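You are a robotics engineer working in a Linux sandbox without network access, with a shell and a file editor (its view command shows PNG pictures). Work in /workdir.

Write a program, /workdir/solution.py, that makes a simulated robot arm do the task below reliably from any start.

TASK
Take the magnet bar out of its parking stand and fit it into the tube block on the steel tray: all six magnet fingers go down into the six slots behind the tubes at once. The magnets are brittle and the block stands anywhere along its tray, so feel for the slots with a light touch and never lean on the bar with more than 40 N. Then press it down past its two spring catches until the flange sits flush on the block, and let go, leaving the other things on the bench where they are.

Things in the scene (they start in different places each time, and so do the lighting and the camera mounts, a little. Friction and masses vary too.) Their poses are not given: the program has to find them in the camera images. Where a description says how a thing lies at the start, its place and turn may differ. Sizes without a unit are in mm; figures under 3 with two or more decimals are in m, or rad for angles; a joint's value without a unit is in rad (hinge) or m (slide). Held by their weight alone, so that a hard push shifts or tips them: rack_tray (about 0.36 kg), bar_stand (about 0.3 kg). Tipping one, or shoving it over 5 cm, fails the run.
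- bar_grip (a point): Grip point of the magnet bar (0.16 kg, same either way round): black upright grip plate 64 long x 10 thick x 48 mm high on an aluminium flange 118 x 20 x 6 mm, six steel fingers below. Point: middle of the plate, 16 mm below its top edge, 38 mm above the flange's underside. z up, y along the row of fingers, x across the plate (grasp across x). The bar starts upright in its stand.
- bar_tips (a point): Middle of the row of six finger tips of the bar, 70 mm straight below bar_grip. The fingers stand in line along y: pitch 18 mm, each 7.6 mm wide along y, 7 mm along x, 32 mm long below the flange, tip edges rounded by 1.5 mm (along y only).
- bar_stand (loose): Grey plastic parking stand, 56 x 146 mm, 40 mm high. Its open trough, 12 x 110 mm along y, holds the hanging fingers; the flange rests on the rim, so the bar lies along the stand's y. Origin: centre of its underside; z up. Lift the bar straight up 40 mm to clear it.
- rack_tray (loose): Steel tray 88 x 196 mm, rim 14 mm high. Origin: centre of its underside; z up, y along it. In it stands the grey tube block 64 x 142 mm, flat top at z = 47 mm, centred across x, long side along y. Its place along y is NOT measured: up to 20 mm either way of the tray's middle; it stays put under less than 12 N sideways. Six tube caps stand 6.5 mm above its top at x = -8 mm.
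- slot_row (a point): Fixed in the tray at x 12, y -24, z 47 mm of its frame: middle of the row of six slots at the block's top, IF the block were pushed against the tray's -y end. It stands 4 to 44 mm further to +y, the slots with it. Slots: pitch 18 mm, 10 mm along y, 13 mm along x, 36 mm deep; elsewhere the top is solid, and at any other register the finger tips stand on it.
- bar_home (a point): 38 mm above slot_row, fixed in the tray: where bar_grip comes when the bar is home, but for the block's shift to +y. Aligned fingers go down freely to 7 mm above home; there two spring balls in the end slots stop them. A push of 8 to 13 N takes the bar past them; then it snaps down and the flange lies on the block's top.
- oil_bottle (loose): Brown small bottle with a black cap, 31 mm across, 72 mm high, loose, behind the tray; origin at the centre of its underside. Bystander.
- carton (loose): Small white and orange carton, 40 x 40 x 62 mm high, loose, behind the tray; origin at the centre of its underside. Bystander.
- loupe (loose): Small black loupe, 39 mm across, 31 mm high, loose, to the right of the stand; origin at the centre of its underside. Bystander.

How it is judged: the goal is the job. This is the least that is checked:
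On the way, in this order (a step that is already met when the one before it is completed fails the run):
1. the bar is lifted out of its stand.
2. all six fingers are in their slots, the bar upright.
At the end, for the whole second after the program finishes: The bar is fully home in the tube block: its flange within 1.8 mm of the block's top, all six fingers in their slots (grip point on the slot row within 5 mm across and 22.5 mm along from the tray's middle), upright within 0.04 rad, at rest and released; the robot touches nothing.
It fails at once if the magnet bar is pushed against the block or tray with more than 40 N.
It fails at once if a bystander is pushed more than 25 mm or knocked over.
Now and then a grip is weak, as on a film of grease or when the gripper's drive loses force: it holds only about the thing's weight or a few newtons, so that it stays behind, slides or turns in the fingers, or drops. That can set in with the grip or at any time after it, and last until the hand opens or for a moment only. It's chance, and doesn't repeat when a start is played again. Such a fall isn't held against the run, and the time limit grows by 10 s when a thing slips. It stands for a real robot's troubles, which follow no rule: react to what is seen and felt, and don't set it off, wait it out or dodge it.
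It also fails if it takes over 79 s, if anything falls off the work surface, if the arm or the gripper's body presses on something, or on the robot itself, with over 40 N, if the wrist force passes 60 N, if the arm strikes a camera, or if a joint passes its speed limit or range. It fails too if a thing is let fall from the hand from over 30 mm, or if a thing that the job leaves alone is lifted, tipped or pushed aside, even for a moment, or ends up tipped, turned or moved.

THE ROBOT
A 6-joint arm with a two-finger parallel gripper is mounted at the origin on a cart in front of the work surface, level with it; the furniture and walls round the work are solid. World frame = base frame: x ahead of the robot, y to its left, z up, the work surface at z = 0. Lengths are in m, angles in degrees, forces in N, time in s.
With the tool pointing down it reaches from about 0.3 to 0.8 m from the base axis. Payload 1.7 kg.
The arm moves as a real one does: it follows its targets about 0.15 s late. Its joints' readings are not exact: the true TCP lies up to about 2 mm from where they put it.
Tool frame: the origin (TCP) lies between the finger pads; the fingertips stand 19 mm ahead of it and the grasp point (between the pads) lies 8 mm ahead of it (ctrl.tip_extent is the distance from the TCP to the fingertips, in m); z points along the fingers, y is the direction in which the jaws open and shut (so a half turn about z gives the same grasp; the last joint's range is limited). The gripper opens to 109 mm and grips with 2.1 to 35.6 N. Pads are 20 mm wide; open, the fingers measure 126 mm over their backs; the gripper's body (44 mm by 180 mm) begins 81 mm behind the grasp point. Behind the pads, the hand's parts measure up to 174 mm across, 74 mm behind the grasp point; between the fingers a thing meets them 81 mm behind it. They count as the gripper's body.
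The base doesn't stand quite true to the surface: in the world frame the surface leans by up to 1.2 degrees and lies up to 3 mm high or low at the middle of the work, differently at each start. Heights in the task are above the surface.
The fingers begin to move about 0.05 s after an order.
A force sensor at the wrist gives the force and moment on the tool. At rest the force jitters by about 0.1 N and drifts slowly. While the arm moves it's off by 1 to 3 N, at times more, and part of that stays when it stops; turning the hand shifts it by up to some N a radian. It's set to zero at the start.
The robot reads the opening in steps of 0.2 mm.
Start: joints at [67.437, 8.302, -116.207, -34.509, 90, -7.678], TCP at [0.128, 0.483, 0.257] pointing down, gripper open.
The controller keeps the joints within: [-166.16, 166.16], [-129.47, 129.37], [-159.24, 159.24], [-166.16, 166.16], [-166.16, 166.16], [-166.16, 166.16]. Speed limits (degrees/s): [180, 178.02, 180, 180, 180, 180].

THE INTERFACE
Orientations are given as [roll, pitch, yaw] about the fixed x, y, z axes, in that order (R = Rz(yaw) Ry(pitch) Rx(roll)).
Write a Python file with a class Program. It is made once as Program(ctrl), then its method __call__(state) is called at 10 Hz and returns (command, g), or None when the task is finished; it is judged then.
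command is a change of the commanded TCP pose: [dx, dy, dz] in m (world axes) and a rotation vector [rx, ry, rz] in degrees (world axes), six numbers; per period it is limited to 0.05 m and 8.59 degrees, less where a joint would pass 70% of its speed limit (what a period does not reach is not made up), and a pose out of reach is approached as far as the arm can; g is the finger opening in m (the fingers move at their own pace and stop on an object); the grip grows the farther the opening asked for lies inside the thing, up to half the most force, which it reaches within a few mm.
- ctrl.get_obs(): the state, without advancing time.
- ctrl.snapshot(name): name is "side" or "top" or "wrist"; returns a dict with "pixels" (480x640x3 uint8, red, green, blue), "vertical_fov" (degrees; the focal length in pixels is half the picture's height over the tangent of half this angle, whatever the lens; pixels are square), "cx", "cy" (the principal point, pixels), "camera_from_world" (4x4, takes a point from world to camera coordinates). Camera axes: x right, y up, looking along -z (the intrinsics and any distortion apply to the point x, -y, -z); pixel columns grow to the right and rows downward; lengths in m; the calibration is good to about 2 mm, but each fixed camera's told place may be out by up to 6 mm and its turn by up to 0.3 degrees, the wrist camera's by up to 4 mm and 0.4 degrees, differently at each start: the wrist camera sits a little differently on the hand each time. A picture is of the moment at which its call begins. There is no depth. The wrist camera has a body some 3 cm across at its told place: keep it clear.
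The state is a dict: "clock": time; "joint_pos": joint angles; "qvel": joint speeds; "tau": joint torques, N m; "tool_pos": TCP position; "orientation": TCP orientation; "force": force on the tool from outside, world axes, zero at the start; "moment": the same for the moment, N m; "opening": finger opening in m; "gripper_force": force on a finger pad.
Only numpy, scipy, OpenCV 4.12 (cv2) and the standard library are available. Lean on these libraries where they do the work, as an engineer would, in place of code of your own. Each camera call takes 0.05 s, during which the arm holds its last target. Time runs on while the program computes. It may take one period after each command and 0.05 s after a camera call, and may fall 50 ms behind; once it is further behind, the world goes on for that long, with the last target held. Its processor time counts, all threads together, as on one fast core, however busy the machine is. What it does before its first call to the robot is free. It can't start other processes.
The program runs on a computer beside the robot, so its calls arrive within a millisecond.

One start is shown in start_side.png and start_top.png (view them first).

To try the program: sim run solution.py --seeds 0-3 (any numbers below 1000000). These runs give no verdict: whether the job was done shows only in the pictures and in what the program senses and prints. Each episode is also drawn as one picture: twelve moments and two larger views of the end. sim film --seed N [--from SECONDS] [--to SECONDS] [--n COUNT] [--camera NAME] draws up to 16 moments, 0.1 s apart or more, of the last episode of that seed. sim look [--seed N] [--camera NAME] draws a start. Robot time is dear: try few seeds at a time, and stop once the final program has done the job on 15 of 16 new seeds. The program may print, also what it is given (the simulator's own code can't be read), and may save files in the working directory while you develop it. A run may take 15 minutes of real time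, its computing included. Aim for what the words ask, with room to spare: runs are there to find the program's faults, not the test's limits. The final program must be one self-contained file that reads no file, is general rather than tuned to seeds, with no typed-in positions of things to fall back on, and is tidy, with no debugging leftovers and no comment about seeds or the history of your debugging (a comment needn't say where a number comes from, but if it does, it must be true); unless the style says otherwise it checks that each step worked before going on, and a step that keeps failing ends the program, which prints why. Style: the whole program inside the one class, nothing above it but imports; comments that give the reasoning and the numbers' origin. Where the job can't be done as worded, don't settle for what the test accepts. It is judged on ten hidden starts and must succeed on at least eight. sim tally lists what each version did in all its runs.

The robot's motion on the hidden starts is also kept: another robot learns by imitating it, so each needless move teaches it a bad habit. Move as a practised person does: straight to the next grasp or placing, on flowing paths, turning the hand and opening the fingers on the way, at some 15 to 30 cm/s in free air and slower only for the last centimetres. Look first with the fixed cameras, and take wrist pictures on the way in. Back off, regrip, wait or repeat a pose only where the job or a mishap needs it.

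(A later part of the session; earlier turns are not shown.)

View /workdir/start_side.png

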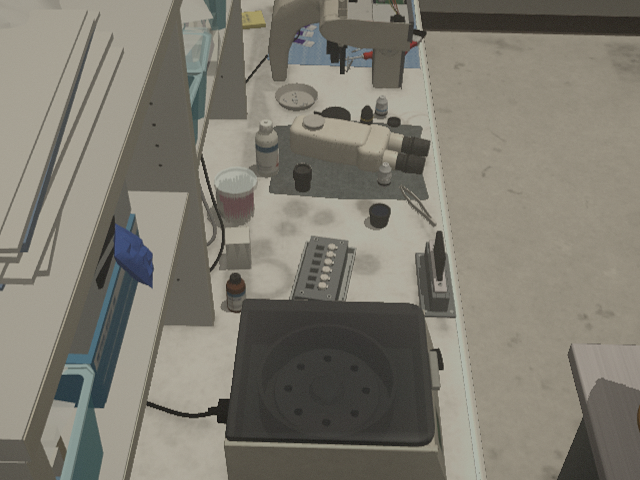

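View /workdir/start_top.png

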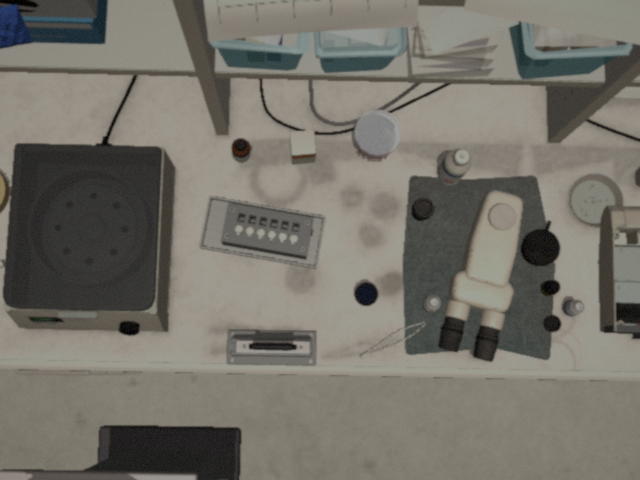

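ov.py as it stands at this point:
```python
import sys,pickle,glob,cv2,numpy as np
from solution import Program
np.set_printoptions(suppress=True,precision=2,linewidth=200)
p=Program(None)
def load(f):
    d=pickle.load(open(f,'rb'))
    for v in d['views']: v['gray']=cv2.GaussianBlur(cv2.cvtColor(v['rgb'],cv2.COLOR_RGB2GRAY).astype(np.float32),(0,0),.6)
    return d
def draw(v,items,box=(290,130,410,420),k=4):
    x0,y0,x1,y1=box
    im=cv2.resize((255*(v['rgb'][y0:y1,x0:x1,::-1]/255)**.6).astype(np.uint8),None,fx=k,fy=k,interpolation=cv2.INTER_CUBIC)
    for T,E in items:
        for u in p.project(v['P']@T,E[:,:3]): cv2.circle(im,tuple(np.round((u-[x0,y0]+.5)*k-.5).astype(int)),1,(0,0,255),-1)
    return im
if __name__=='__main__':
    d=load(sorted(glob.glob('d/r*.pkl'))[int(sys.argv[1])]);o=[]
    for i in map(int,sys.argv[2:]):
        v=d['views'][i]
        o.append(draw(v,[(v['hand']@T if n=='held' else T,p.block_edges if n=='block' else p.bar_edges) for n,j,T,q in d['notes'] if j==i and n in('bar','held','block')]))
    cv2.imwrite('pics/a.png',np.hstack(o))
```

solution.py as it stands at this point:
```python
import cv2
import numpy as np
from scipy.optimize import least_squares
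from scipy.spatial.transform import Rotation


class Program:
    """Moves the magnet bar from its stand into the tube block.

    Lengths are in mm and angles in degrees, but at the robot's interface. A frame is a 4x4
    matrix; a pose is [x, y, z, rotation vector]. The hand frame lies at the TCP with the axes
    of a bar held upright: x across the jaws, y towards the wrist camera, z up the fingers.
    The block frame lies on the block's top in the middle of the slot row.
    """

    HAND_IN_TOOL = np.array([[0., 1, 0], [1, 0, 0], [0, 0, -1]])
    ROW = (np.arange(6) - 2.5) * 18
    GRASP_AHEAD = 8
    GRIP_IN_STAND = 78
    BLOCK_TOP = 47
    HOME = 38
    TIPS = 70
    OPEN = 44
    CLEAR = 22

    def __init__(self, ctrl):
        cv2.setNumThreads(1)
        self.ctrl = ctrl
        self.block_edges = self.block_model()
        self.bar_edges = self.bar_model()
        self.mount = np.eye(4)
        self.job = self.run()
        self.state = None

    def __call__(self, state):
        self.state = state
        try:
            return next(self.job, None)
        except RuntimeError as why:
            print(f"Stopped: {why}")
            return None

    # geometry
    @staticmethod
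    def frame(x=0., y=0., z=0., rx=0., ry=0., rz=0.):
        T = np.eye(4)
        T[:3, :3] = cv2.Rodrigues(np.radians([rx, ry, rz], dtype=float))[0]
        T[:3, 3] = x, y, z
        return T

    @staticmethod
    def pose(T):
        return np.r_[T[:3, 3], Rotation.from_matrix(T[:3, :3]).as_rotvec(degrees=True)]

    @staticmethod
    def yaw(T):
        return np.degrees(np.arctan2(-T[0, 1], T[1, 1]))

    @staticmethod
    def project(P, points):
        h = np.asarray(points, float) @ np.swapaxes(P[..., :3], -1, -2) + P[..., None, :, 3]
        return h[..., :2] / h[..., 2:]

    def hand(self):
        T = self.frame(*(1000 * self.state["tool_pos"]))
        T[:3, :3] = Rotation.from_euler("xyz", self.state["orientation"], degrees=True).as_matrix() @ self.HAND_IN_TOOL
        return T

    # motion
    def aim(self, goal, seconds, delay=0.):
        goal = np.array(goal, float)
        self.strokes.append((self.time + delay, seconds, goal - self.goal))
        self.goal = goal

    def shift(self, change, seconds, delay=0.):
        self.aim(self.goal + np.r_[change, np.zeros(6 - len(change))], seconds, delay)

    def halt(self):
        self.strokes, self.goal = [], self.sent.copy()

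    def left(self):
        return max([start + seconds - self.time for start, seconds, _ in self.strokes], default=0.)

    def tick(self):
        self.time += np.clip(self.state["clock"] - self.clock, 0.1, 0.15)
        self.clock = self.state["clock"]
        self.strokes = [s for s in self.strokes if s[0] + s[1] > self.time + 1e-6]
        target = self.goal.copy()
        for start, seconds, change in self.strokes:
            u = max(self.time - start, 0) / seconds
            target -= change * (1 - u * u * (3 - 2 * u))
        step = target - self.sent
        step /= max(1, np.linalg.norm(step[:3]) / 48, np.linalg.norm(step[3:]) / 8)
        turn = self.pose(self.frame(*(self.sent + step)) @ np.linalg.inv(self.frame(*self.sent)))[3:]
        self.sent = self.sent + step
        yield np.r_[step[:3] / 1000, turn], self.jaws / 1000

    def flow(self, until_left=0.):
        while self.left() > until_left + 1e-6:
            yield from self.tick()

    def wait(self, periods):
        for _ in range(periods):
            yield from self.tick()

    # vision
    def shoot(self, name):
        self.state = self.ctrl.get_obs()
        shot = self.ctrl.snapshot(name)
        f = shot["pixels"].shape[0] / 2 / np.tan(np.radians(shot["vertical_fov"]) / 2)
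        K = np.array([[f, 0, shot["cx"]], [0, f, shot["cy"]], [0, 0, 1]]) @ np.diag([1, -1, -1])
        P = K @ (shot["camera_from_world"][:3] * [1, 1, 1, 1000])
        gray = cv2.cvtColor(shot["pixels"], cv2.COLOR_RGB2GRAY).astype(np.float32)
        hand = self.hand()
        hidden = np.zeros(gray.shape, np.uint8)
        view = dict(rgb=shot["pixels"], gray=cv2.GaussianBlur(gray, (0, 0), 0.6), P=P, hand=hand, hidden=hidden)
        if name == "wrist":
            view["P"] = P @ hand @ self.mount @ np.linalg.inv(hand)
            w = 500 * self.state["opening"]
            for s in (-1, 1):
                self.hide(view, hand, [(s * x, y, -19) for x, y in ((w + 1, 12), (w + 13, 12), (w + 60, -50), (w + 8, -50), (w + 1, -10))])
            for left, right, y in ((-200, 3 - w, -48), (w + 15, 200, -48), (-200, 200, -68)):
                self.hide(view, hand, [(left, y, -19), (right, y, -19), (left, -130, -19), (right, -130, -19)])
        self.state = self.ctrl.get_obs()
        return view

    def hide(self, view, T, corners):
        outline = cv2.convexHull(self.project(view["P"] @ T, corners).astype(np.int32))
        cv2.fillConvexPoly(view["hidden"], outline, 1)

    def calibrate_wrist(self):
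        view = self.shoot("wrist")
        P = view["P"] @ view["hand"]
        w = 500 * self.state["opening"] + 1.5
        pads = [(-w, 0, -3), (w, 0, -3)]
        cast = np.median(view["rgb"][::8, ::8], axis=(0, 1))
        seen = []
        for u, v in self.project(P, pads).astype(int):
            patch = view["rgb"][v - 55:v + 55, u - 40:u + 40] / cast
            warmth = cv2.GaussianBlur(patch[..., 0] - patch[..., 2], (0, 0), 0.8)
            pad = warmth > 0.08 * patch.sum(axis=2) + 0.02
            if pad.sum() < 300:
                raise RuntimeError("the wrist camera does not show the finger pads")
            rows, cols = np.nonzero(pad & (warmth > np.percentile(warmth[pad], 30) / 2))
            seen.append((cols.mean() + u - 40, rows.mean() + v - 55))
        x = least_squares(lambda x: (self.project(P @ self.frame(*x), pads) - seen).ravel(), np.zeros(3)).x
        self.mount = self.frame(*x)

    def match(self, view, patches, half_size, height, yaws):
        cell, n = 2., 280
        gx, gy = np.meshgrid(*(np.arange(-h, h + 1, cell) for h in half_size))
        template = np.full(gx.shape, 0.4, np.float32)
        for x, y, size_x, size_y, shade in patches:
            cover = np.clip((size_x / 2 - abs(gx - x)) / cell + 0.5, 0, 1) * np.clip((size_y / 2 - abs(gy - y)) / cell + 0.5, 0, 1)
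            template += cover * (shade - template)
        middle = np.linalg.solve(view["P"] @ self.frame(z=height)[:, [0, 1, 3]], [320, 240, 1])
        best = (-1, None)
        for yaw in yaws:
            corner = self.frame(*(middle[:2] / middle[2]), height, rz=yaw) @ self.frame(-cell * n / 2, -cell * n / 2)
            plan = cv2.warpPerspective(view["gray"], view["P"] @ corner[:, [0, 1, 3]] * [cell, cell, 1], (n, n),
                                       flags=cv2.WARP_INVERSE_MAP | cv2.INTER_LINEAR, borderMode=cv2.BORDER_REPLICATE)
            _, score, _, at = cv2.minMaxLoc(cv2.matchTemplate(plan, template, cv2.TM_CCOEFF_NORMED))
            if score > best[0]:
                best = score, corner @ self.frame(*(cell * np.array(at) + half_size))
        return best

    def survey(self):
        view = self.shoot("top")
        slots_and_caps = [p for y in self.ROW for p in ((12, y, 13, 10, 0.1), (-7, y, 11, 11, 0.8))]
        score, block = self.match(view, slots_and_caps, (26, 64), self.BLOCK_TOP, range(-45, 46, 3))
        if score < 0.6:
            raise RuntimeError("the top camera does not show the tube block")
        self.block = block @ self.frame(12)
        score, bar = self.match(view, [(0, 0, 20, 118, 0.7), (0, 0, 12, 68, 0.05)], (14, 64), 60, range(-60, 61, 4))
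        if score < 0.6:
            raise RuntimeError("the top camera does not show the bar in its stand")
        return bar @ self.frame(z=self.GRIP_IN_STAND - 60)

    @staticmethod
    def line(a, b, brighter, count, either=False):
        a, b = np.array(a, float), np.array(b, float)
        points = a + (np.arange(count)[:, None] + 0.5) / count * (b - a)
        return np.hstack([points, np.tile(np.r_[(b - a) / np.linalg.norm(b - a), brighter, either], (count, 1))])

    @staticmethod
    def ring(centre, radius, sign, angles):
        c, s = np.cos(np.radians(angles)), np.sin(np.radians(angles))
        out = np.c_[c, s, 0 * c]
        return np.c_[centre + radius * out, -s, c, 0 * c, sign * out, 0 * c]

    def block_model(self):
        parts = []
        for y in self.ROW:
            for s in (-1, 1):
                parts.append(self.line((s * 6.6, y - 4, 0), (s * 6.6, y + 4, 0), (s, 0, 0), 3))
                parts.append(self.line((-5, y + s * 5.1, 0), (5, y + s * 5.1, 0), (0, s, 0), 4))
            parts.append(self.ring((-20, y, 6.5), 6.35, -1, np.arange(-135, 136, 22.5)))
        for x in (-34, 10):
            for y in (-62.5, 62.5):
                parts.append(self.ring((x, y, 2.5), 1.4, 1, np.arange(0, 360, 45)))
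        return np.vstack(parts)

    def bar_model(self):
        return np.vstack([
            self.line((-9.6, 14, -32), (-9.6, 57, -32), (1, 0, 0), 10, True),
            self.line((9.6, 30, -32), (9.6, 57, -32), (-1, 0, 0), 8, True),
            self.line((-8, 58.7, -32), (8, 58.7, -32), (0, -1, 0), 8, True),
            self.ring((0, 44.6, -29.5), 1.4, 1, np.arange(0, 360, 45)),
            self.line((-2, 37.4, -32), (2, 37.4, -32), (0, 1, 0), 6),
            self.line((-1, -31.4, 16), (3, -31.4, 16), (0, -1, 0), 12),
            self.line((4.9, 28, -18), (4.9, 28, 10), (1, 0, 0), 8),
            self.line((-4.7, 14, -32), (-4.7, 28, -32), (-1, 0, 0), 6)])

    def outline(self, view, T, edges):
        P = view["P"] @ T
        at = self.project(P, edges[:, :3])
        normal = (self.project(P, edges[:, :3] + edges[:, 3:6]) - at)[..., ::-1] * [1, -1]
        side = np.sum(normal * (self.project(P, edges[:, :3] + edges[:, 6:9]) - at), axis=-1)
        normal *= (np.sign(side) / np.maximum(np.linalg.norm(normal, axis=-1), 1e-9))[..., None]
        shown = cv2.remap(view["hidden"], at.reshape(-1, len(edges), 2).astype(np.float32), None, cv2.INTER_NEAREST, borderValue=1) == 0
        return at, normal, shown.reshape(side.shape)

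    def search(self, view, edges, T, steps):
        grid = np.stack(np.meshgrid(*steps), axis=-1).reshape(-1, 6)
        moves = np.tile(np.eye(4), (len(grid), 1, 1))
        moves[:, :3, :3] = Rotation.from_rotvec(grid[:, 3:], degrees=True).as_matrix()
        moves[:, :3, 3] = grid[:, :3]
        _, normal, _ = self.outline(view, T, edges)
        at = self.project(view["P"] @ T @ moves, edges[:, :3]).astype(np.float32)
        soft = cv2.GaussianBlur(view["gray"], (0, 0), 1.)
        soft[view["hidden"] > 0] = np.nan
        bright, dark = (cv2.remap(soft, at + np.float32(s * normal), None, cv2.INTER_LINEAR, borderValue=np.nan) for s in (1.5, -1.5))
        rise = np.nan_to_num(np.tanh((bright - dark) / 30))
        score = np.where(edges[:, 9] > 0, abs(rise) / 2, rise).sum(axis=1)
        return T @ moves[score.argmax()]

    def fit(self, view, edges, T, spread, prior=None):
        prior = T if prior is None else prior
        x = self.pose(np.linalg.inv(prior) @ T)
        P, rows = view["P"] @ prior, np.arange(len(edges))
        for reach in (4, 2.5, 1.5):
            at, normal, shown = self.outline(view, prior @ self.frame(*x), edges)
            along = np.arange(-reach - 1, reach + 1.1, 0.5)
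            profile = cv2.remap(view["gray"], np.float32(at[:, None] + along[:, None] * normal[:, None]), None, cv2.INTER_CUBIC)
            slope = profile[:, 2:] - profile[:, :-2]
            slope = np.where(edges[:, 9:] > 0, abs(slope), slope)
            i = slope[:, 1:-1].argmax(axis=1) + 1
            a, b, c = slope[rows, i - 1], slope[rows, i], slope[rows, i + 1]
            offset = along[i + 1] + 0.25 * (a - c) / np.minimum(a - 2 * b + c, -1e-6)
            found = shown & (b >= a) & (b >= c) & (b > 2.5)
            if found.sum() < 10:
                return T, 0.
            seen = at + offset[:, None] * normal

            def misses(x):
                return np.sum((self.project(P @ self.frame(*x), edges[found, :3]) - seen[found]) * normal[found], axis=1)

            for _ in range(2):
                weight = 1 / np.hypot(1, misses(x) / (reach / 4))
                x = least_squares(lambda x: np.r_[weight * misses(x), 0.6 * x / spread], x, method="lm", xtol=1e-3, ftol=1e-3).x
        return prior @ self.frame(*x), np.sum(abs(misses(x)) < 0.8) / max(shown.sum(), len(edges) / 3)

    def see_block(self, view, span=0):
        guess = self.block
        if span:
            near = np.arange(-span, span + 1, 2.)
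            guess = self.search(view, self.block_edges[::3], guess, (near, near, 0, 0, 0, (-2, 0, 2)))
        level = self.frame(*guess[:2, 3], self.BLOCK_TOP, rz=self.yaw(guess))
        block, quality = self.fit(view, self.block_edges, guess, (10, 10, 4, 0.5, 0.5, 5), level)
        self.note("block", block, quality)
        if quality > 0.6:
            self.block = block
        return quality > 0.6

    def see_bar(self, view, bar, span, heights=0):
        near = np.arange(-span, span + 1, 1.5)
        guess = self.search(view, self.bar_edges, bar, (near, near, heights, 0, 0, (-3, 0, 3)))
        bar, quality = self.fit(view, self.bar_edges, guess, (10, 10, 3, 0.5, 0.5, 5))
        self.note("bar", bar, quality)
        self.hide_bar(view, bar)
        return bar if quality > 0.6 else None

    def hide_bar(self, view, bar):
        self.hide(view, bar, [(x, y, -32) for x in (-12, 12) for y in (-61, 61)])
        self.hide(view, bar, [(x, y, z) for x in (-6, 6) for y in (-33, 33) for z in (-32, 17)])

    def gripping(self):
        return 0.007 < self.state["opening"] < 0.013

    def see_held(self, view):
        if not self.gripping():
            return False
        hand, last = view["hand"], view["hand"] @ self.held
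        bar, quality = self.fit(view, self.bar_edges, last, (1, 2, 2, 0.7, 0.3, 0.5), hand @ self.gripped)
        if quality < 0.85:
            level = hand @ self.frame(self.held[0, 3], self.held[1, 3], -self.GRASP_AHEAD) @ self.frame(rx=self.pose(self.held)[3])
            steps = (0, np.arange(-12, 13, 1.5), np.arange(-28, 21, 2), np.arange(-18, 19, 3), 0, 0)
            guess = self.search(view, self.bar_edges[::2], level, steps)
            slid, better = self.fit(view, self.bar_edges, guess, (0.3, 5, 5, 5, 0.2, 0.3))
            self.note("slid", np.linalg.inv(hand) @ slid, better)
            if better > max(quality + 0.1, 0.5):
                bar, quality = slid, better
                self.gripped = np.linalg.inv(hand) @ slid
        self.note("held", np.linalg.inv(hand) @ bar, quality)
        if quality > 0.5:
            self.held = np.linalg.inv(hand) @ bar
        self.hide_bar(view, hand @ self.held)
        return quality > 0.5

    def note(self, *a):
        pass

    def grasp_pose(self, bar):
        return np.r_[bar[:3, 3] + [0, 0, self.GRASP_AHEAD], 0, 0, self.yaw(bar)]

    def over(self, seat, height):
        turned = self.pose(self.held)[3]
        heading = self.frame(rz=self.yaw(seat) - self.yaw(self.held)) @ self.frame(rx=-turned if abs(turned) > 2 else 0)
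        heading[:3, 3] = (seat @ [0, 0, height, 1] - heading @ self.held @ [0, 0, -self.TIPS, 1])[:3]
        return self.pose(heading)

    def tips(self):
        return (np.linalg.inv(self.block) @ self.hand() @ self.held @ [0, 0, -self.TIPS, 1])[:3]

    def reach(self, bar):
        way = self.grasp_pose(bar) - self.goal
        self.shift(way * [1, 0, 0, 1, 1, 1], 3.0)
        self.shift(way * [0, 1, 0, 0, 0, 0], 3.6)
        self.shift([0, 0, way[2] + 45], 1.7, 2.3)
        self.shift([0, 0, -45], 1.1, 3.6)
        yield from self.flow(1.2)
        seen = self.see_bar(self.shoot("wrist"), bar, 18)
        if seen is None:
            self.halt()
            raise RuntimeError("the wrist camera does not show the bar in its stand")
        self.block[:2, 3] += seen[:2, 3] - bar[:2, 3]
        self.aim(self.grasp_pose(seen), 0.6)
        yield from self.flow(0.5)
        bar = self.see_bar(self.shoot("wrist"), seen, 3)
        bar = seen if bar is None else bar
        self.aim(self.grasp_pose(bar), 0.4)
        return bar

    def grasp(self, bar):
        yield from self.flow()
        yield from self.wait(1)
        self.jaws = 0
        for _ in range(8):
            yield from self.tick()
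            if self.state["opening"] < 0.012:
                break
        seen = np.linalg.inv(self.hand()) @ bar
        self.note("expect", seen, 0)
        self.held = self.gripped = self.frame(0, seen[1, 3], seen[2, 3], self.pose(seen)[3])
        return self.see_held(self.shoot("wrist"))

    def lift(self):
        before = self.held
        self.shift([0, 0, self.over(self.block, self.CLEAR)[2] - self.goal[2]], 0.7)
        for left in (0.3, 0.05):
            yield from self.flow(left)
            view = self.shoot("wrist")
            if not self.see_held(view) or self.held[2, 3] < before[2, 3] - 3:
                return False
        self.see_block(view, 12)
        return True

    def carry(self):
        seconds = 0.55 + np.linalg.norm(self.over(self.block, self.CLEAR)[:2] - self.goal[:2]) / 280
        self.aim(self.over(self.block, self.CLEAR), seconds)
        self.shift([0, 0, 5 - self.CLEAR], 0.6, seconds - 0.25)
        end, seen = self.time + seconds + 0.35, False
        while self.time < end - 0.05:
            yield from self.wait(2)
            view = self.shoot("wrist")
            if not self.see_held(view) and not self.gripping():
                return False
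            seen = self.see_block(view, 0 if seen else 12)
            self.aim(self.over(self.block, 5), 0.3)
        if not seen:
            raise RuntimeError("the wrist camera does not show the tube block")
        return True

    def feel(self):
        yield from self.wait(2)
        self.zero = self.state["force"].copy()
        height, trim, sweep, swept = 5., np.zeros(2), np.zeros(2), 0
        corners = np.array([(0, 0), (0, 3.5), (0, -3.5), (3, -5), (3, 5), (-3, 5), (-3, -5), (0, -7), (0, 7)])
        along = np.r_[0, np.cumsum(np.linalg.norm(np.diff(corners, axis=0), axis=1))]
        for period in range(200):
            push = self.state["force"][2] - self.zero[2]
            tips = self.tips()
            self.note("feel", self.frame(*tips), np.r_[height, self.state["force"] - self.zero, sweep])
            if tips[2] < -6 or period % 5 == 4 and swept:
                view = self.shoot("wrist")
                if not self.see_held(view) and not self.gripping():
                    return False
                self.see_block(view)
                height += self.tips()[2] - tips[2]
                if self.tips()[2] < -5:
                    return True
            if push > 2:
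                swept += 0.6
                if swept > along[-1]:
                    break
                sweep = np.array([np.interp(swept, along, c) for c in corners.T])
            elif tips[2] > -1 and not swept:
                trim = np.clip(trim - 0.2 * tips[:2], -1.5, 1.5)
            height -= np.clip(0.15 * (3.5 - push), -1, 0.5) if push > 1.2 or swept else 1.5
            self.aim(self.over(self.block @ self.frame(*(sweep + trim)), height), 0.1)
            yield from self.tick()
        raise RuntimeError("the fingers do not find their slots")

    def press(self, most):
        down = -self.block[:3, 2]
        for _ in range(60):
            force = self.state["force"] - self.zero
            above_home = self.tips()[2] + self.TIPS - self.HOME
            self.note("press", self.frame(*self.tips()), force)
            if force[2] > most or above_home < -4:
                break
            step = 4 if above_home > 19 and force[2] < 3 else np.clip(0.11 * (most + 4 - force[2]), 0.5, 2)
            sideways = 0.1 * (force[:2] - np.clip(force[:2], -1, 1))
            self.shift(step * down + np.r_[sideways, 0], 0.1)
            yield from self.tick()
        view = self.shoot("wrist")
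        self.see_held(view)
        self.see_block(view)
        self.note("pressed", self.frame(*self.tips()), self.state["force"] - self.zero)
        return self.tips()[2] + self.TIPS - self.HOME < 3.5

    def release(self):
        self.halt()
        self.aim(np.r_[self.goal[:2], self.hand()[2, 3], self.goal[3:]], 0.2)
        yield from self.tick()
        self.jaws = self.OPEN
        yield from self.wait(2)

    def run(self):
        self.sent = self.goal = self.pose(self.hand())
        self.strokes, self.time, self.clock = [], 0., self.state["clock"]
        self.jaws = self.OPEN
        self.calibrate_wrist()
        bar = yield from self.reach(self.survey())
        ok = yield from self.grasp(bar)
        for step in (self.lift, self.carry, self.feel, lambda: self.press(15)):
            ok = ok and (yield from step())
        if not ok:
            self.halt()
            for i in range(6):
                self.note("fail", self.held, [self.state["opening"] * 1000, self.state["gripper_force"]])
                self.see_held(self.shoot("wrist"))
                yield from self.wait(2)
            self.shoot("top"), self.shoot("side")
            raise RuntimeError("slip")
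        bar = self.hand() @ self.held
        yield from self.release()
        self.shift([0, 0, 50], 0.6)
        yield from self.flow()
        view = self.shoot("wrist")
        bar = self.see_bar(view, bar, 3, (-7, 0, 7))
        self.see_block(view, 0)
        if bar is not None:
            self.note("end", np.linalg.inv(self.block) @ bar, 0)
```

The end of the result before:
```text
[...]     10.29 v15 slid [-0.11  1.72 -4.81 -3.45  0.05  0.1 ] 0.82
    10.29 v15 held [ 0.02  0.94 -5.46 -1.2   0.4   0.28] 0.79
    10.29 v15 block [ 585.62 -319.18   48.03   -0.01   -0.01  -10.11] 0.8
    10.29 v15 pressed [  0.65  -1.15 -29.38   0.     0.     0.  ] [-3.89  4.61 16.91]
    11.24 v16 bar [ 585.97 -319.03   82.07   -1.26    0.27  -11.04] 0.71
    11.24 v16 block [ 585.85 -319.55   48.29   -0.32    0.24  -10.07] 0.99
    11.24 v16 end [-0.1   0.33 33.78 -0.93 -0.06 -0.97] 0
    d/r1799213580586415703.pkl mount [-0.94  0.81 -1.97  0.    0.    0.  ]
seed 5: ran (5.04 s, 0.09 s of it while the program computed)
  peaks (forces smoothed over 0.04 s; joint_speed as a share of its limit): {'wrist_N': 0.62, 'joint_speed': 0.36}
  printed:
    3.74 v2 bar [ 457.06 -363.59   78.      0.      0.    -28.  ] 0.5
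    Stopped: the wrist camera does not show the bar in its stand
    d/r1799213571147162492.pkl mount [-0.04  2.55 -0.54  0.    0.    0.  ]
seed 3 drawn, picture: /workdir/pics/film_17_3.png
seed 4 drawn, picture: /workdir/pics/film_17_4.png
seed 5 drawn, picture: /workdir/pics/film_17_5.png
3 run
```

```bash
cd /workdir; ls d/r*; python3 ov.py 1 2; cp pics/a.png pics/1.png; python3 ov.py 2 2; cp pics/a.png pics/2.png; python3 ov.py 3 4 14 15 16; python3 -c "
import cv2,numpy as np
cv2.imwrite('pics/b.png',np.hstack([cv2.imread('pics/1.png'),cv2.imread('pics/2.png')]))"
```

View /workdir/pics/a.png

View /workdir/pics/b.png

```text
d/r1799213396716268369.pkl
d/r1799213570511624927.pkl
d/r1799213571147162492.pkl
d/r1799213580586415703.pkl
```

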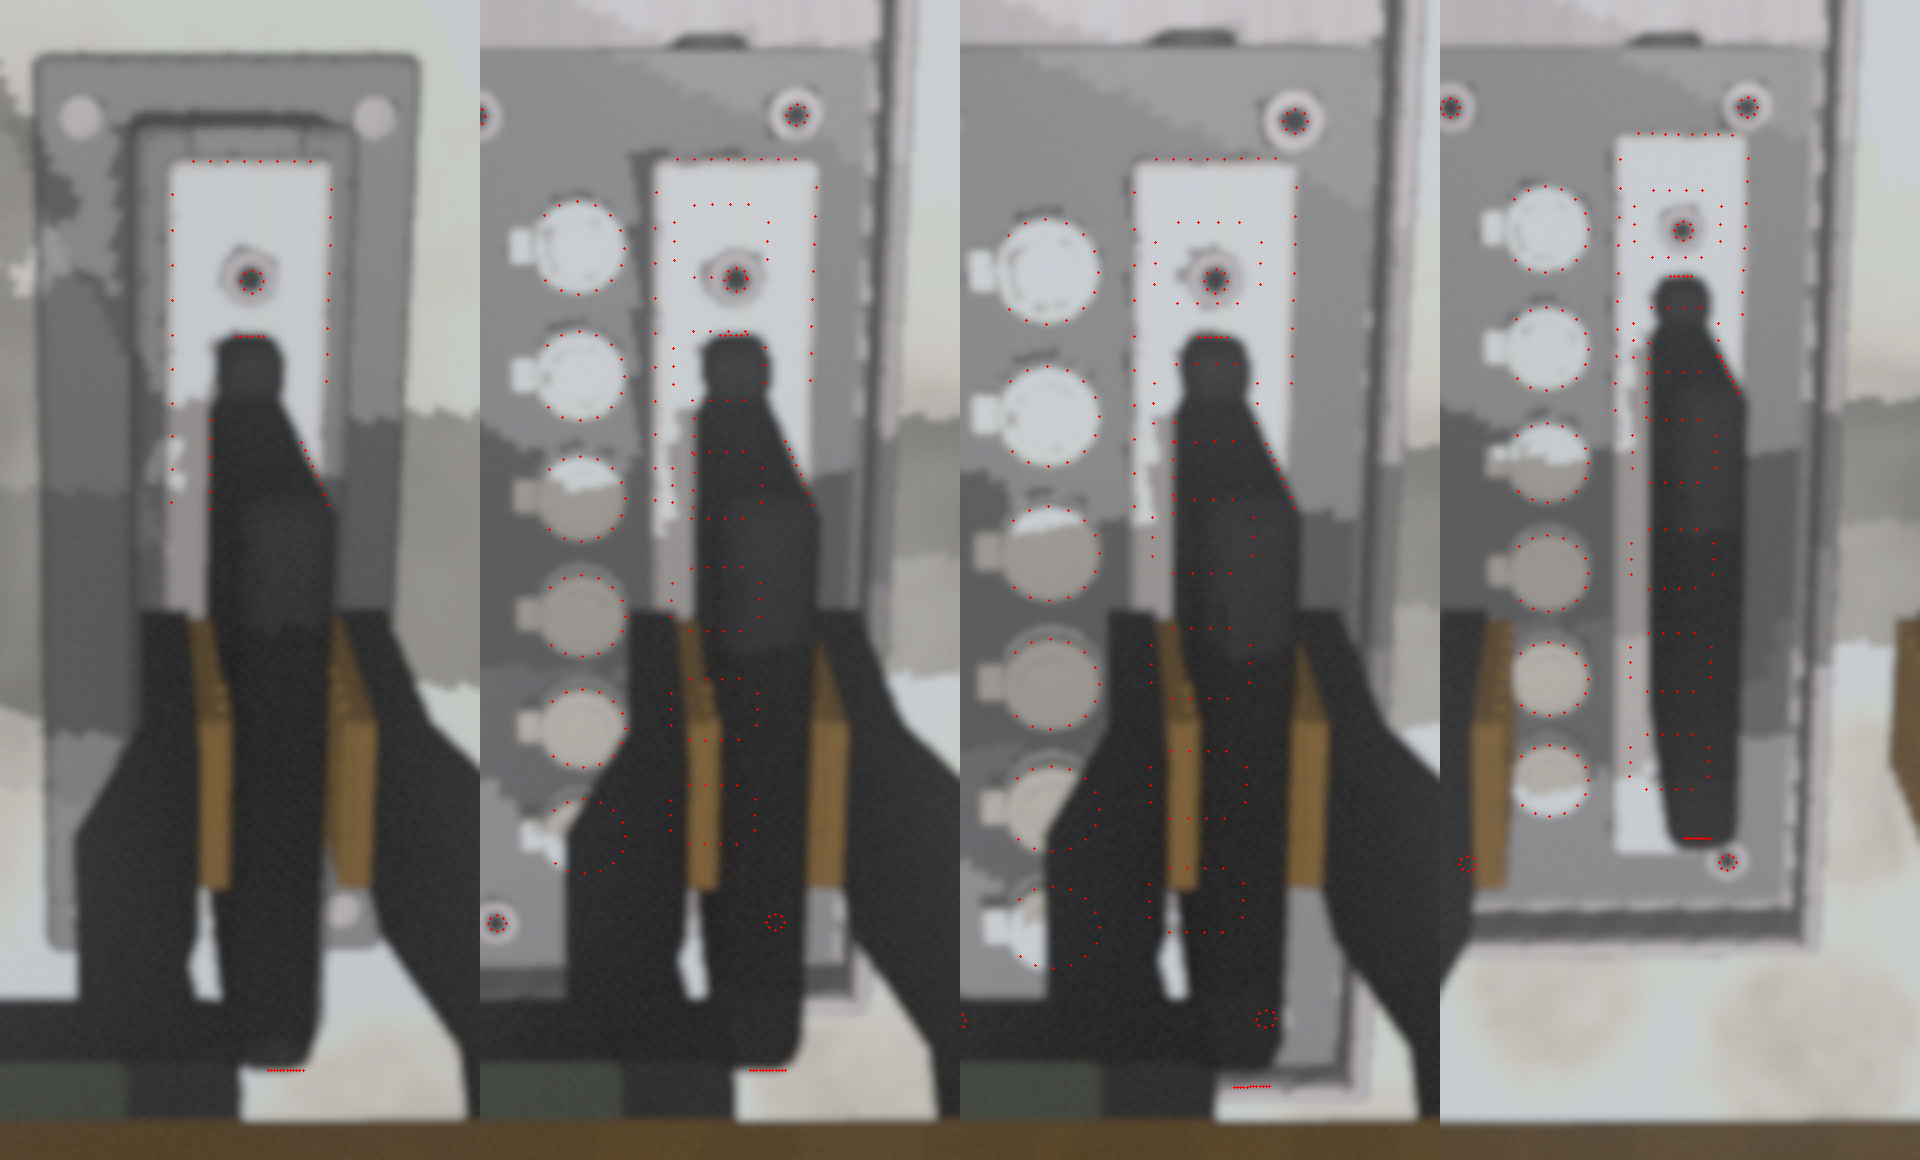

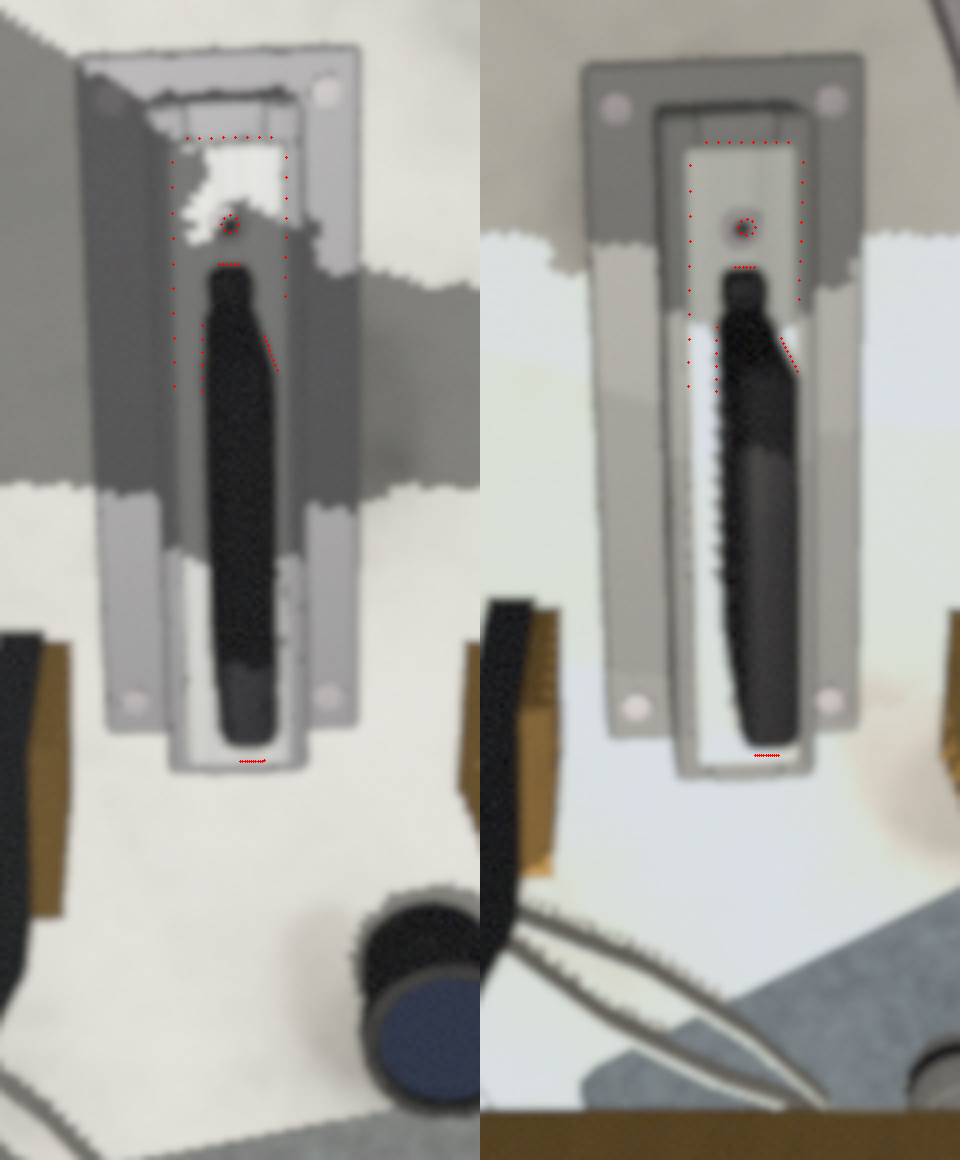

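```bash
cd /workdir; python3 - <<'E'
s=open('solution.py').read()
def rep(a,b):
    global s
    assert a in s,a
    s=s.replace(a,b)
rep("""            i = slope[:, 1:-1].argmax(axis=1) + 1
            a, b, c = slope[rows, i - 1], slope[rows, i], slope[rows, i + 1]
""","""            peak = (slope[:, 1:-1] >= slope[:, :-2]) & (slope[:, 1:-1] >= slope[:, 2:])
            merit = peak * slope[:, 1:-1] / (profile[:, 2:-2] + 10) * np.exp(-(along[2:-2] / reach) ** 2)
            i = merit.argmax(axis=1) + 1
            a, b, c = slope[rows, i - 1], slope[rows, i], slope[rows, i + 1]
""")
rep("found = shown & (b >= a) & (b >= c) & (b > 2.5)","found = shown & (merit.max(axis=1) > 0.015) & (b > 1.5)")
rep("""                x = least_squares(lambda x: np.r_[weight * misses(x), 0.6 * x / spread], x, method="lm", xtol=1e-3, ftol=1e-3).x""",
"""                x = x + least_squares(lambda dx: np.r_[weight * misses(x + dx), 0.6 * (x + dx) / spread], np.zeros(6), method="lm", ftol=1e-3).x""")
rep("""soft = cv2.GaussianBlur(view["gray"], (0, 0), 1.)""","""soft = np.log(cv2.GaussianBlur(view["gray"], (0, 0), 1.) + 10)""")
rep("(bright - dark) / 30","(bright - dark) / 0.4")
rep("""            self.line((-4.7, 14""","""            self.line((4.6, -26, 15), (4.6, 24, 15), (1, 0, 0), 8),
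            self.line((-4.7, 14""")
rep("""    def see_bar(self, view, bar, span, heights=0):
        near = np.arange(-span, span + 1, 1.5)
        guess = self.search(view, self.bar_edges, bar, (near, near, heights, 0, 0, (-3, 0, 3)))
        bar, quality = self.fit(view, self.bar_edges, guess, (10, 10, 3, 0.5, 0.5, 5))""",
"""    def see_bar(self, view, bar, span=0):
        if span:
            near = np.arange(-span, span + 1, 1.5)
            bar = self.search(view, self.bar_edges[::2], bar, (near, near, (-4, 4), 0, 0, (-3, 0, 3)))
        bar = self.search(view, self.bar_edges, bar, (np.arange(-3, 4), np.arange(-3, 4), np.arange(-10, 11, 2), 0, 0, (-2, 0, 2)))
        bar, quality = self.fit(view, self.bar_edges, bar, (10, 10, 5, 0.5, 0.5, 5))""")
rep("""seen, 3)""","seen)")
rep("bar, 3, (-7, 0, 7))","bar)")
rep("""            if self.state["opening"] < 0.012:""","""            if self.state["opening"] < 0.0105:""")
rep("""        end, seen = self.time + seconds + 0.35, False
        while self.time < end - 0.05:
            yield from self.wait(2)
""","""        end, seen = self.time + seconds + 0.3, False
        while self.time < end - 0.05:
            yield from self.wait(1 if end - self.time < 0.2 else 2)
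""")
rep("""        yield from self.wait(2)
        self.zero = self.state["force"].copy()
""","""        self.zero = self.state["force"].copy()
""")
rep("""            push = self.state["force"][2] - self.zero[2]
            tips = self.tips()
""","""            tips = self.tips()
            if tips[2] > 3 and not swept:
                self.zero += (self.state["force"] - self.zero) / 2
            push = self.state["force"][2] - self.zero[2]
""")
rep("elif tips[2] > -1 and not swept:","elif -1 < tips[2] < 6 and not swept:")
open('solution.py','w').write(s)
E
cat > off.py <<'E'
from ov import *
import time
p.note=lambda n,T,q: print('   ',n,p.pose(T),np.round(q,2))
for f in sorted(glob.glob('d/r*.pkl'))[int(sys.argv[1]):]:
    d=load(f);print(f)
    for n,j,T,q in d['notes']:
        v=d['views'][j];p.state=v['st'];t=time.process_time()
        if n in('bar','held'):
            v['hidden'][:]=0;w=500*p.state['opening']
            for s in (-1,1): p.hide(v,v['hand'],[(s * x, y, -19) for x, y in ((w + 1, 12), (w + 13, 12), (w + 60, -50), (w + 8, -50), (w + 1, -10))])
        if n=='bar': print(j,end='');p.see_bar(v,T@p.frame(9,-7,0,rz=2) if j==2 else T,18 if j==2 else 0)
        elif n=='expect': p.held=p.gripped=p.frame(0,T[1,3],T[2,3],p.pose(T)[3])
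        elif n=='held': print(j,end='');p.see_held(v)
        elif n=='block': print(j,end='');p.block=T;p.see_block(v,12)
        else: continue
        if time.process_time()-t>.04:print('      slow',time.process_time()-t)
E
python3 off.py 0
```

```text
d/r1799213396716268369.pkl
2    bar [ 411.98 -275.22   74.45    0.08   -0.41   -1.64] 0.97
3    bar [ 411.57 -274.71   75.24    0.1    -0.49   -1.53] 0.95
4    held [ 0.26  0.06 -8.49  0.21 -0.08  0.36] 0.96
5    held [ 0.04  0.18 -8.18  0.08 -0.01  0.1 ] 0.91
5    block [ 582.04 -270.64   46.6     1.01    0.58   -9.57] 0.87
6    slid [ 0.27 -0.53 -8.52  3.05  0.01 -0.04] 0.84
    held [ 0.14  0.22 -8.21  0.48 -0.2  -0.03] 0.79
6    block [ 582.79 -271.02   45.95    0.97    0.72   -9.67] 0.99
7    held [ 0.18  0.14 -8.56 -0.03 -0.1   0.29] 1.0
7    block [ 582.18 -272.09   45.39    0.06   -0.1    -9.86] 1.0
8    held [ 0.17  0.11 -8.42 -0.22 -0.    0.15] 1.0
8    block [ 581.77 -270.     45.51    0.07   -0.1    -9.51] 0.88
9    block [ 582.15 -270.1    45.23    0.22   -0.02   -9.44] 0.56
9    bar [ 584.63 -270.38   83.32    0.28   -0.46   -9.54] 0.93
d/r1799213570511624927.pkl
2    bar [ 454.48 -313.31   71.69    0.13   -0.36  -10.31] 0.88
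d/r1799213571147162492.pkl
2    bar [ 457.62 -365.09   73.62    0.13    0.13  -25.99] 1.0
d/r1799213580586415703.pkl
2    bar [ 396.28 -221.93   79.07   -0.26    0.66   22.18] 0.99
3    bar [ 396.   -221.26   80.56   -0.66    0.89   22.07] 0.91
4    held [-0.42  0.52 -8.57 -1.03  0.47  0.28] 0.94
5    held [ 0.17  0.25 -8.77 -0.72  0.23  0.17] 0.94
6    held [ 0.18  0.3  -8.69 -0.81  0.21  0.22] 0.94
6    block [ 585.79 -316.9    50.02   -0.14   -0.01   -8.95] 0.11
7    held [ 0.14  0.44 -8.62 -1.02  0.22  0.34] 0.9
7    block [ 562.33 -294.24   52.81   -0.3    -0.    -13.05] 0.07
8    slid [ 0.09  0.64 -8.19 -0.28  0.13  0.21] 0.84
    held [ 0.06  0.77 -8.11 -0.61  0.16  0.33] 0.84
8    block [ 587.47 -318.75   46.9    -0.16    0.63   -9.48] 0.33
9    slid [ 0.06  0.82 -8.13 -0.57  0.08  0.21] 0.84
    held [ 0.16  0.7  -8.35 -0.38  0.15  0.33] 0.79
9    block [ 585.82 -318.44   48.41    0.03    0.93   -9.8 ] 0.82
10    held [ 0.22  0.2  -8.84 -0.58  0.2   0.17] 0.93
10    block [ 585.93 -318.93   47.74    0.01    0.51   -9.9 ] 0.96
11    held [ 0.18  0.25 -8.82 -0.62  0.16  0.18] 0.97
11    block [ 586.02 -319.25   47.39   -0.03   -0.04   -9.96] 0.37
12    held [ 0.17  0.33 -8.73 -0.77  0.24  0.25] 0.9
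12    block [ 585.74 -319.36   47.82   -0.11    0.04  -10.08] 0.82
13    held [ 0.15  0.35 -8.67 -0.77  0.24  0.21] 0.93
13    block [ 585.84 -319.3    48.11   -0.12    0.07  -10.01] 0.96
14    held [ 0.17  0.32 -8.74 -0.72  0.26  0.22] 0.96
14    block [ 585.77 -319.27   48.12   -0.13    0.03  -10.02] 0.91
15    slid [-0.25  1.86 -4.67 -3.68  0.08  0.07] 0.86
    held [-0.25  1.86 -4.67 -3.68  0.08  0.07] 0.86
15    block [ 585.62 -319.21   47.95   -0.01   -0.02  -10.11] 0.8
16    bar [ 586.8  -318.75   85.46   -1.33    0.79   -9.86] 0.93
16    block [ 585.87 -319.56   48.32   -0.33    0.18  -10.06] 0.99
```

```bash
cd /workdir; python3 - <<'E'
s=open('solution.py').read()
def rep(a,b):
    global s
    assert a in s,a
    s=s.replace(a,b)
rep("        if quality < 0.85:\n","        swung = abs((np.linalg.inv(hand) @ bar - self.gripped)[1, 3]) > 1\n        if quality < 0.75 or swung:\n")
rep("max(quality + 0.1, 0.5)","max(quality + (0 if swung else 0.2), 0.5)")
rep("""        return self.see_held(self.shoot("wrist"))

""","""        holding = self.see_held(self.shoot("wrist"))
        self.gripped = self.held
        return holding

""")
open('solution.py','w').write(s)
E
cat solution.py devtail.py > dev.py; sim run dev.py --seeds 5-10 > o.txt; grep -v -E ' (feel|press) ' o.txt | awk '!/ (held|block) / || $NF<0.75'; grep -E 'seed|feel' o.txt | awk '/seed/||NR%2==0' | head -80
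```

```text
seed 5: ran (12.25 s, 0.15 s of it while the program computed)
  peaks (forces smoothed over 0.04 s; joint_speed as a share of its limit): {'wrist_N': 16.36, 'joint_speed': 0.36}
  printed:
    3.74 v2 bar [ 457.62 -365.07   73.65    0.08    0.15  -26.01] 1.0
    4.39 v3 bar [ 457.46 -364.78   74.15    0.09    0.11  -26.03] 1.0
    5.39 v3 expect [-0.08  0.05 -9.27 -0.03  0.19  0.03] 0
    9.94 v14 pressed [  1.99  -1.05 -32.87   0.     0.     0.  ] [-3.7   3.89 17.27]
    10.89 v15 bar [ 591.61 -265.2    83.27   -0.63   -0.17   -5.15] 0.91
    10.89 v15 end [ 1.67  0.36 37.83 -0.98 -0.16  0.07] 0
    d/r1799213683019413419.pkl mount [-0.04  2.55 -0.54  0.    0.    0.  ]
seed 6: ran (12.08 s, 0.08 s of it while the program computed)
  peaks (forces smoothed over 0.04 s; joint_speed as a share of its limit): {'wrist_N': 18.15, 'joint_speed': 0.4}
  printed:
    3.73 v2 bar [ 409.   -328.92   79.45   -0.17    0.52   -1.22] 0.99
    4.38 v3 bar [ 409.15 -328.54   79.9    -0.38    1.11   -1.29] 0.97
    5.38 v3 expect [-0.33 -0.28 -9.26 -0.47  1.17 -0.01] 0
    9.83 v14 pressed [  1.51  -1.29 -32.16   0.     0.     0.  ] [-3.49  3.02 18.27]
    10.78 v15 bar [ 557.65 -251.82   86.91   -1.66    0.46   -2.22] 0.92
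    10.78 v15 end [ 1.53  1.08 38.72 -1.56  0.4   0.36] 0
    d/r1799213684137878149.pkl mount [ 0.18 -0.07  4.08  0.    0.    0.  ]
seed 7: ran (12.25 s, 0.15 s of it while the program computed)
  peaks (forces smoothed over 0.04 s; joint_speed as a share of its limit): {'wrist_N': 16.1, 'joint_speed': 0.4}
  printed:
    3.75 v2 bar [ 420.58 -342.4    74.69    0.07   -0.42   -1.09] 1.0
    4.40 v3 bar [ 420.35 -341.94   75.55    0.14   -0.53   -0.92] 0.99
    5.40 v3 expect [-0.21 -0.18 -9.25  0.06 -0.47  0.03] 0
    6.90 v9 slid [ 0.13  0.51 -8.26 -0.47  0.01 -0.  ] 0.75
    6.90 v9 held [ 0.13  0.49 -8.21 -0.16  0.03  0.04] 0.74
    7.45 v11 block [ 593.11 -259.26   48.46   -0.01    0.     -6.53] 0.62
    7.70 v12 block [ 593.03 -259.27   48.44   -0.02    0.02   -6.57] 0.71
    10.00 v14 block [ 592.93 -259.04   48.27    0.14   -0.03   -6.42] 0.73
    10.00 v14 pressed [  1.58  -0.3  -32.5    0.     0.     0.  ] [-3.68  2.51 16.42]
    10.95 v15 bar [ 594.32 -259.52   85.54   -0.06   -0.48   -6.59] 1.0
    10.95 v15 end [ 1.24 -0.02 37.32 -0.25 -0.43 -0.18] 0
    d/r1799213685268512118.pkl mount [-2.09  0.04  2.15  0.    0.    0.  ]
seed 8: ran (12.08 s, 0.08 s of it while the program computed)
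  peaks (forces smoothed over 0.04 s; joint_speed as a share of its limit): {'wrist_N': 20.54, 'joint_speed': 0.35}
  printed:
    3.73 v2 bar [ 431.8  -317.29   75.11   -0.13   -0.08  -21.5 ] 0.99
    4.38 v3 bar [ 431.72 -316.51   75.83   -0.31    0.21  -21.48] 0.97
    5.38 v3 expect [-0.21 -0.4  -9.23 -0.44  0.22 -0.01] 0
    6.63 v8 slid [ 0.11  0.26 -8.12 -2.25 -0.02 -0.06] 0.87
    6.63 v8 held [ 0.24 -0.21 -8.47 -0.95  0.22 -0.1 ] 0.72
    7.13 v10 block [ 571.92 -245.33   44.71    0.01   -0.01    7.71] 0.66
    9.83 v14 pressed [  1.18  -1.32 -32.26   0.     0.     0.  ] [-5.09  3.79 20.39]
    10.78 v15 bar [ 572.25 -245.54   82.73   -0.84    0.11    7.33] 0.99
    10.78 v15 end [ 0.89  0.4  37.12 -0.73  0.17  0.12] 0
    d/r1799213692651077568.pkl mount [-2.31 -1.05  1.98  0.    0.    0.  ]
seed 9: ran (12.34 s, 0.09 s of it while the program computed)
  peaks (forces smoothed over 0.04 s; joint_speed as a share of its limit): {'wrist_N': 18.51, 'joint_speed': 0.32}
  printed:
    3.74 v2 bar [ 398.36 -247.31   74.04    0.11    0.49  -20.49] 1.0
    4.39 v3 bar [ 398.05 -246.61   75.72   -0.14    0.63  -20.58] 0.95
    5.39 v3 expect [-0.06  0.21 -9.11 -0.35  0.65  0.06] 0
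    6.14 v6 block [ 582.3  -296.18   48.02    0.2    -0.12    3.86] 0.32
    7.39 v11 block [ 592.3  -292.61   44.03   -0.12   -0.      7.64] 0.42
    10.09 v15 pressed [  0.46  -1.67 -31.72   0.     0.     0.  ] [-5.11  5.43 18.9 ]
    11.04 v16 bar [ 592.35 -291.56   82.7    -2.17    0.47    7.44] 0.85
    11.04 v16 end [ 0.96  0.98 38.05 -2.01  0.6   0.13] 0
    d/r1799213703455230216.pkl mount [0.58 0.01 2.32 0.   0.   0.  ]
seed 10: ran (12.09 s, 0.09 s of it while the program computed)
  peaks (forces smoothed over 0.04 s; joint_speed as a share of its limit): {'wrist_N': 18.34, 'joint_speed': 0.33}
  printed:
    3.74 v2 bar [ 436.9  -284.81   78.75   -0.01    0.61  -24.55] 0.99
    4.39 v3 bar [ 436.83 -284.71   79.29    0.04    0.88  -24.79] 1.0
    5.39 v3 expect [-0.2  -0.39 -9.24 -0.26  0.93  0.  ] 0
    6.89 v9 slid [-0.42  1.54 -2.23 -2.03  0.02  0.1 ] 0.78
    6.89 v9 held [ 0.06 -0.07 -7.96 -0.37  0.29  0.03] 0.67
    7.14 v10 block [ 585.61 -270.35   45.95    0.01   -0.02   -8.41] 0.62
    7.39 v11 block [ 585.57 -270.33   47.53   -0.22    0.06   -8.46] 0.65
    7.54 v12 block [ 585.56 -270.31   47.63   -0.12    0.03   -8.49] 0.62
    9.84 v14 block [ 585.83 -270.01   47.94   -0.16    0.05   -8.17] 0.63
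    9.84 v14 pressed [  1.3   -0.34 -33.21   0.     0.     0.  ] [-3.66  2.81 18.72]
    10.79 v15 bar [ 587.55 -269.95   85.26   -0.45    0.62   -8.02] 0.96
    10.79 v15 end [ 1.9   0.47 37.7  -0.51  0.52  0.44] 0
    d/r1799213695599813567.pkl mount [-3.53 -2.34 -1.01  0.    0.    0.  ]
seed 5 drawn, picture: /workdir/pics/film_23_5.png
seed 6 drawn, picture: /workdir/pics/film_23_6.png
seed 7 drawn, picture: /workdir/pics/film_23_7.png
seed 8 drawn, picture: /workdir/pics/film_23_8.png
seed 9 drawn, picture: /workdir/pics/film_23_9.png
seed 10 drawn, picture: /workdir/pics/film_23_10.png
6 run
seed 5: ran (12.25 s, 0.15 s of it while the program computed)
    7.54 v12 feel [-1.35  0.57 10.37  0.    0.    0.  ] [5. 0. 0. 0. 0. 0.]
    7.74 v12 feel [ 1.14 -0.34  6.78  0.    0.    0.  ] [ 2.   -0.01  0.08 -0.12  0.    0.  ]
    7.94 v12 feel [0.97 0.04 2.83 0.   0.   0.  ] [-1.    0.41  0.23 -0.04  0.    0.  ]
    8.14 v12 feel [ 0.05  0.51 -0.76  0.    0.    0.  ] [-4.    0.33  0.32  0.11  0.    0.  ]
    8.34 v12 feel [-0.09  0.49 -3.78  0.    0.    0.  ] [-7.    0.12 -0.42  0.46  0.    0.  ]
    8.54 v12 feel [-0.25  0.56 -6.98  0.    0.    0.  ] [-10.     0.3   -0.49   0.47   0.     0.  ]
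seed 6: ran (12.08 s, 0.08 s of it while the program computed)
    7.53 v12 feel [-1.86  0.84  8.45  0.    0.    0.  ] [5. 0. 0. 0. 0. 0.]
    7.73 v12 feel [ 0.37 -0.05  5.79  0.    0.    0.  ] [2.   0.05 0.13 0.24 0.   0.  ]
    7.93 v12 feel [ 1.65 -0.44  3.48  0.    0.    0.  ] [-1.   -0.   -0.08  0.23  0.    0.  ]
    8.13 v12 feel [ 0.22  0.34 -0.57  0.    0.    0.  ] [-4.   -0.48 -0.2  -0.12  0.    0.  ]
    8.33 v12 feel [-0.41  0.69 -3.9   0.    0.    0.  ] [-7.   -0.34  0.12 -0.01  0.    0.  ]
    8.53 v12 feel [-0.57  0.77 -7.06  0.    0.    0.  ] [-10.    -0.33   0.2   -0.01   0.     0.  ]
seed 7: ran (12.25 s, 0.15 s of it while the program computed)
    7.70 v12 feel [-1.34  0.54  7.6   0.    0.    0.  ] [5. 0. 0. 0. 0. 0.]
    7.90 v12 feel [ 0.39 -0.16  5.71  0.    0.    0.  ] [ 2.   -0.14 -0.17 -0.08  0.    0.  ]
    8.10 v12 feel [ 1.59 -0.11  3.47  0.    0.    0.  ] [-1.    0.03  0.06 -0.08  0.    0.  ]
    8.30 v12 feel [ 0.15  0.48 -0.63  0.    0.    0.  ] [-4.    0.03 -0.48 -0.37  0.    0.  ]
    8.50 v12 feel [-0.38  0.73 -3.9   0.    0.    0.  ] [-7.    0.01 -0.19 -0.14  0.    0.  ]
    8.70 v12 feel [-0.49  0.87 -7.05  0.    0.    0.  ] [-10.     0.11  -0.29  -0.36   0.     0.  ]
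seed 8: ran (12.08 s, 0.08 s of it while the program computed)
    7.53 v12 feel [-0.17  1.12  8.44  0.    0.    0.  ] [5. 0. 0. 0. 0. 0.]
    7.73 v12 feel [ 1.92 -0.44  6.66  0.    0.    0.  ] [ 2.   -0.04  0.06  0.    0.    0.  ]
    7.93 v12 feel [1.07 0.17 2.79 0.   0.   0.  ] [-1.    0.16 -0.44 -0.48  0.    0.  ]
    8.13 v12 feel [ 0.26  0.79 -0.82  0.    0.    0.  ] [-4.   -0.26 -0.36 -0.34  0.    0.  ]
    8.33 v12 feel [ 0.04  0.95 -3.99  0.    0.    0.  ] [-7.    0.39 -0.18 -0.17  0.    0.  ]
    8.53 v12 feel [-0.01  1.01 -7.06  0.    0.    0.  ] [-10.    -0.28   0.1   -0.32   0.     0.  ]
seed 9: ran (12.34 s, 0.09 s of it while the program computed)
    7.79 v13 feel [0.84 1.1  7.66 0.   0.   0.  ] [5. 0. 0. 0. 0. 0.]
    7.99 v13 feel [ 2.22 -0.05  7.08  0.    0.    0.  ] [ 2.    0.04 -0.    0.25  0.    0.  ]
    8.19 v13 feel [1.07 0.9  2.41 0.   0.   0.  ] [-1.   -0.01 -0.21 -0.01  0.    0.  ]
    8.39 v13 feel [ 0.66  1.24 -0.96  0.    0.    0.  ] [-4.   -0.26  0.01 -0.19  0.    0.  ]
    8.59 v13 feel [ 0.25  0.67 -3.86  0.    0.    0.  ] [-7.   -0.38  0.26  0.28  0.    0.  ]
    8.79 v13 feel [-0.41  0.21 -7.26  0.    0.    0.  ] [-10.     0.07   0.24   0.32   0.     0.  ]
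seed 10: ran (12.09 s, 0.09 s of it while the program computed)
    7.54 v12 feel [-1.8   0.61  6.3   0.    0.    0.  ] [5. 0. 0. 0. 0. 0.]
    7.74 v12 feel [-0.12  0.41  4.78  0.    0.    0.  ] [ 2.    0.18 -0.07  0.12  0.    0.  ]
    7.94 v12 feel [0.77 0.22 2.53 0.   0.   0.  ] [-1.   -0.29  0.    0.32  0.    0.  ]
    8.14 v12 feel [ 1.71 -0.16  0.27  0.    0.    0.  ] [-4.   -0.19  0.68 -0.19  0.    0.  ]
    8.34 v12 feel [ 0.74  0.23 -3.21  0.    0.    0.  ] [-7.    0.05  0.25  0.24  0.    0.  ]
    8.54 v12 feel [-0.03  0.57 -6.81  0.    0.    0.  ] [-10.    -0.21   0.09  -0.26   0.     0.  ]
seed 5 drawn, picture: /workdir/pics/film_23_5.png
seed 6 drawn, picture: /workdir/pics/film_23_6.png
seed 7 drawn, picture: /workdir/pics/film_23_7.png
seed 8 drawn, picture: /workdir/pics/film_23_8.png
seed 9 drawn, picture: /workdir/pics/film_23_9.png
seed 10 drawn, picture: /workdir/pics/film_23_10.png
```

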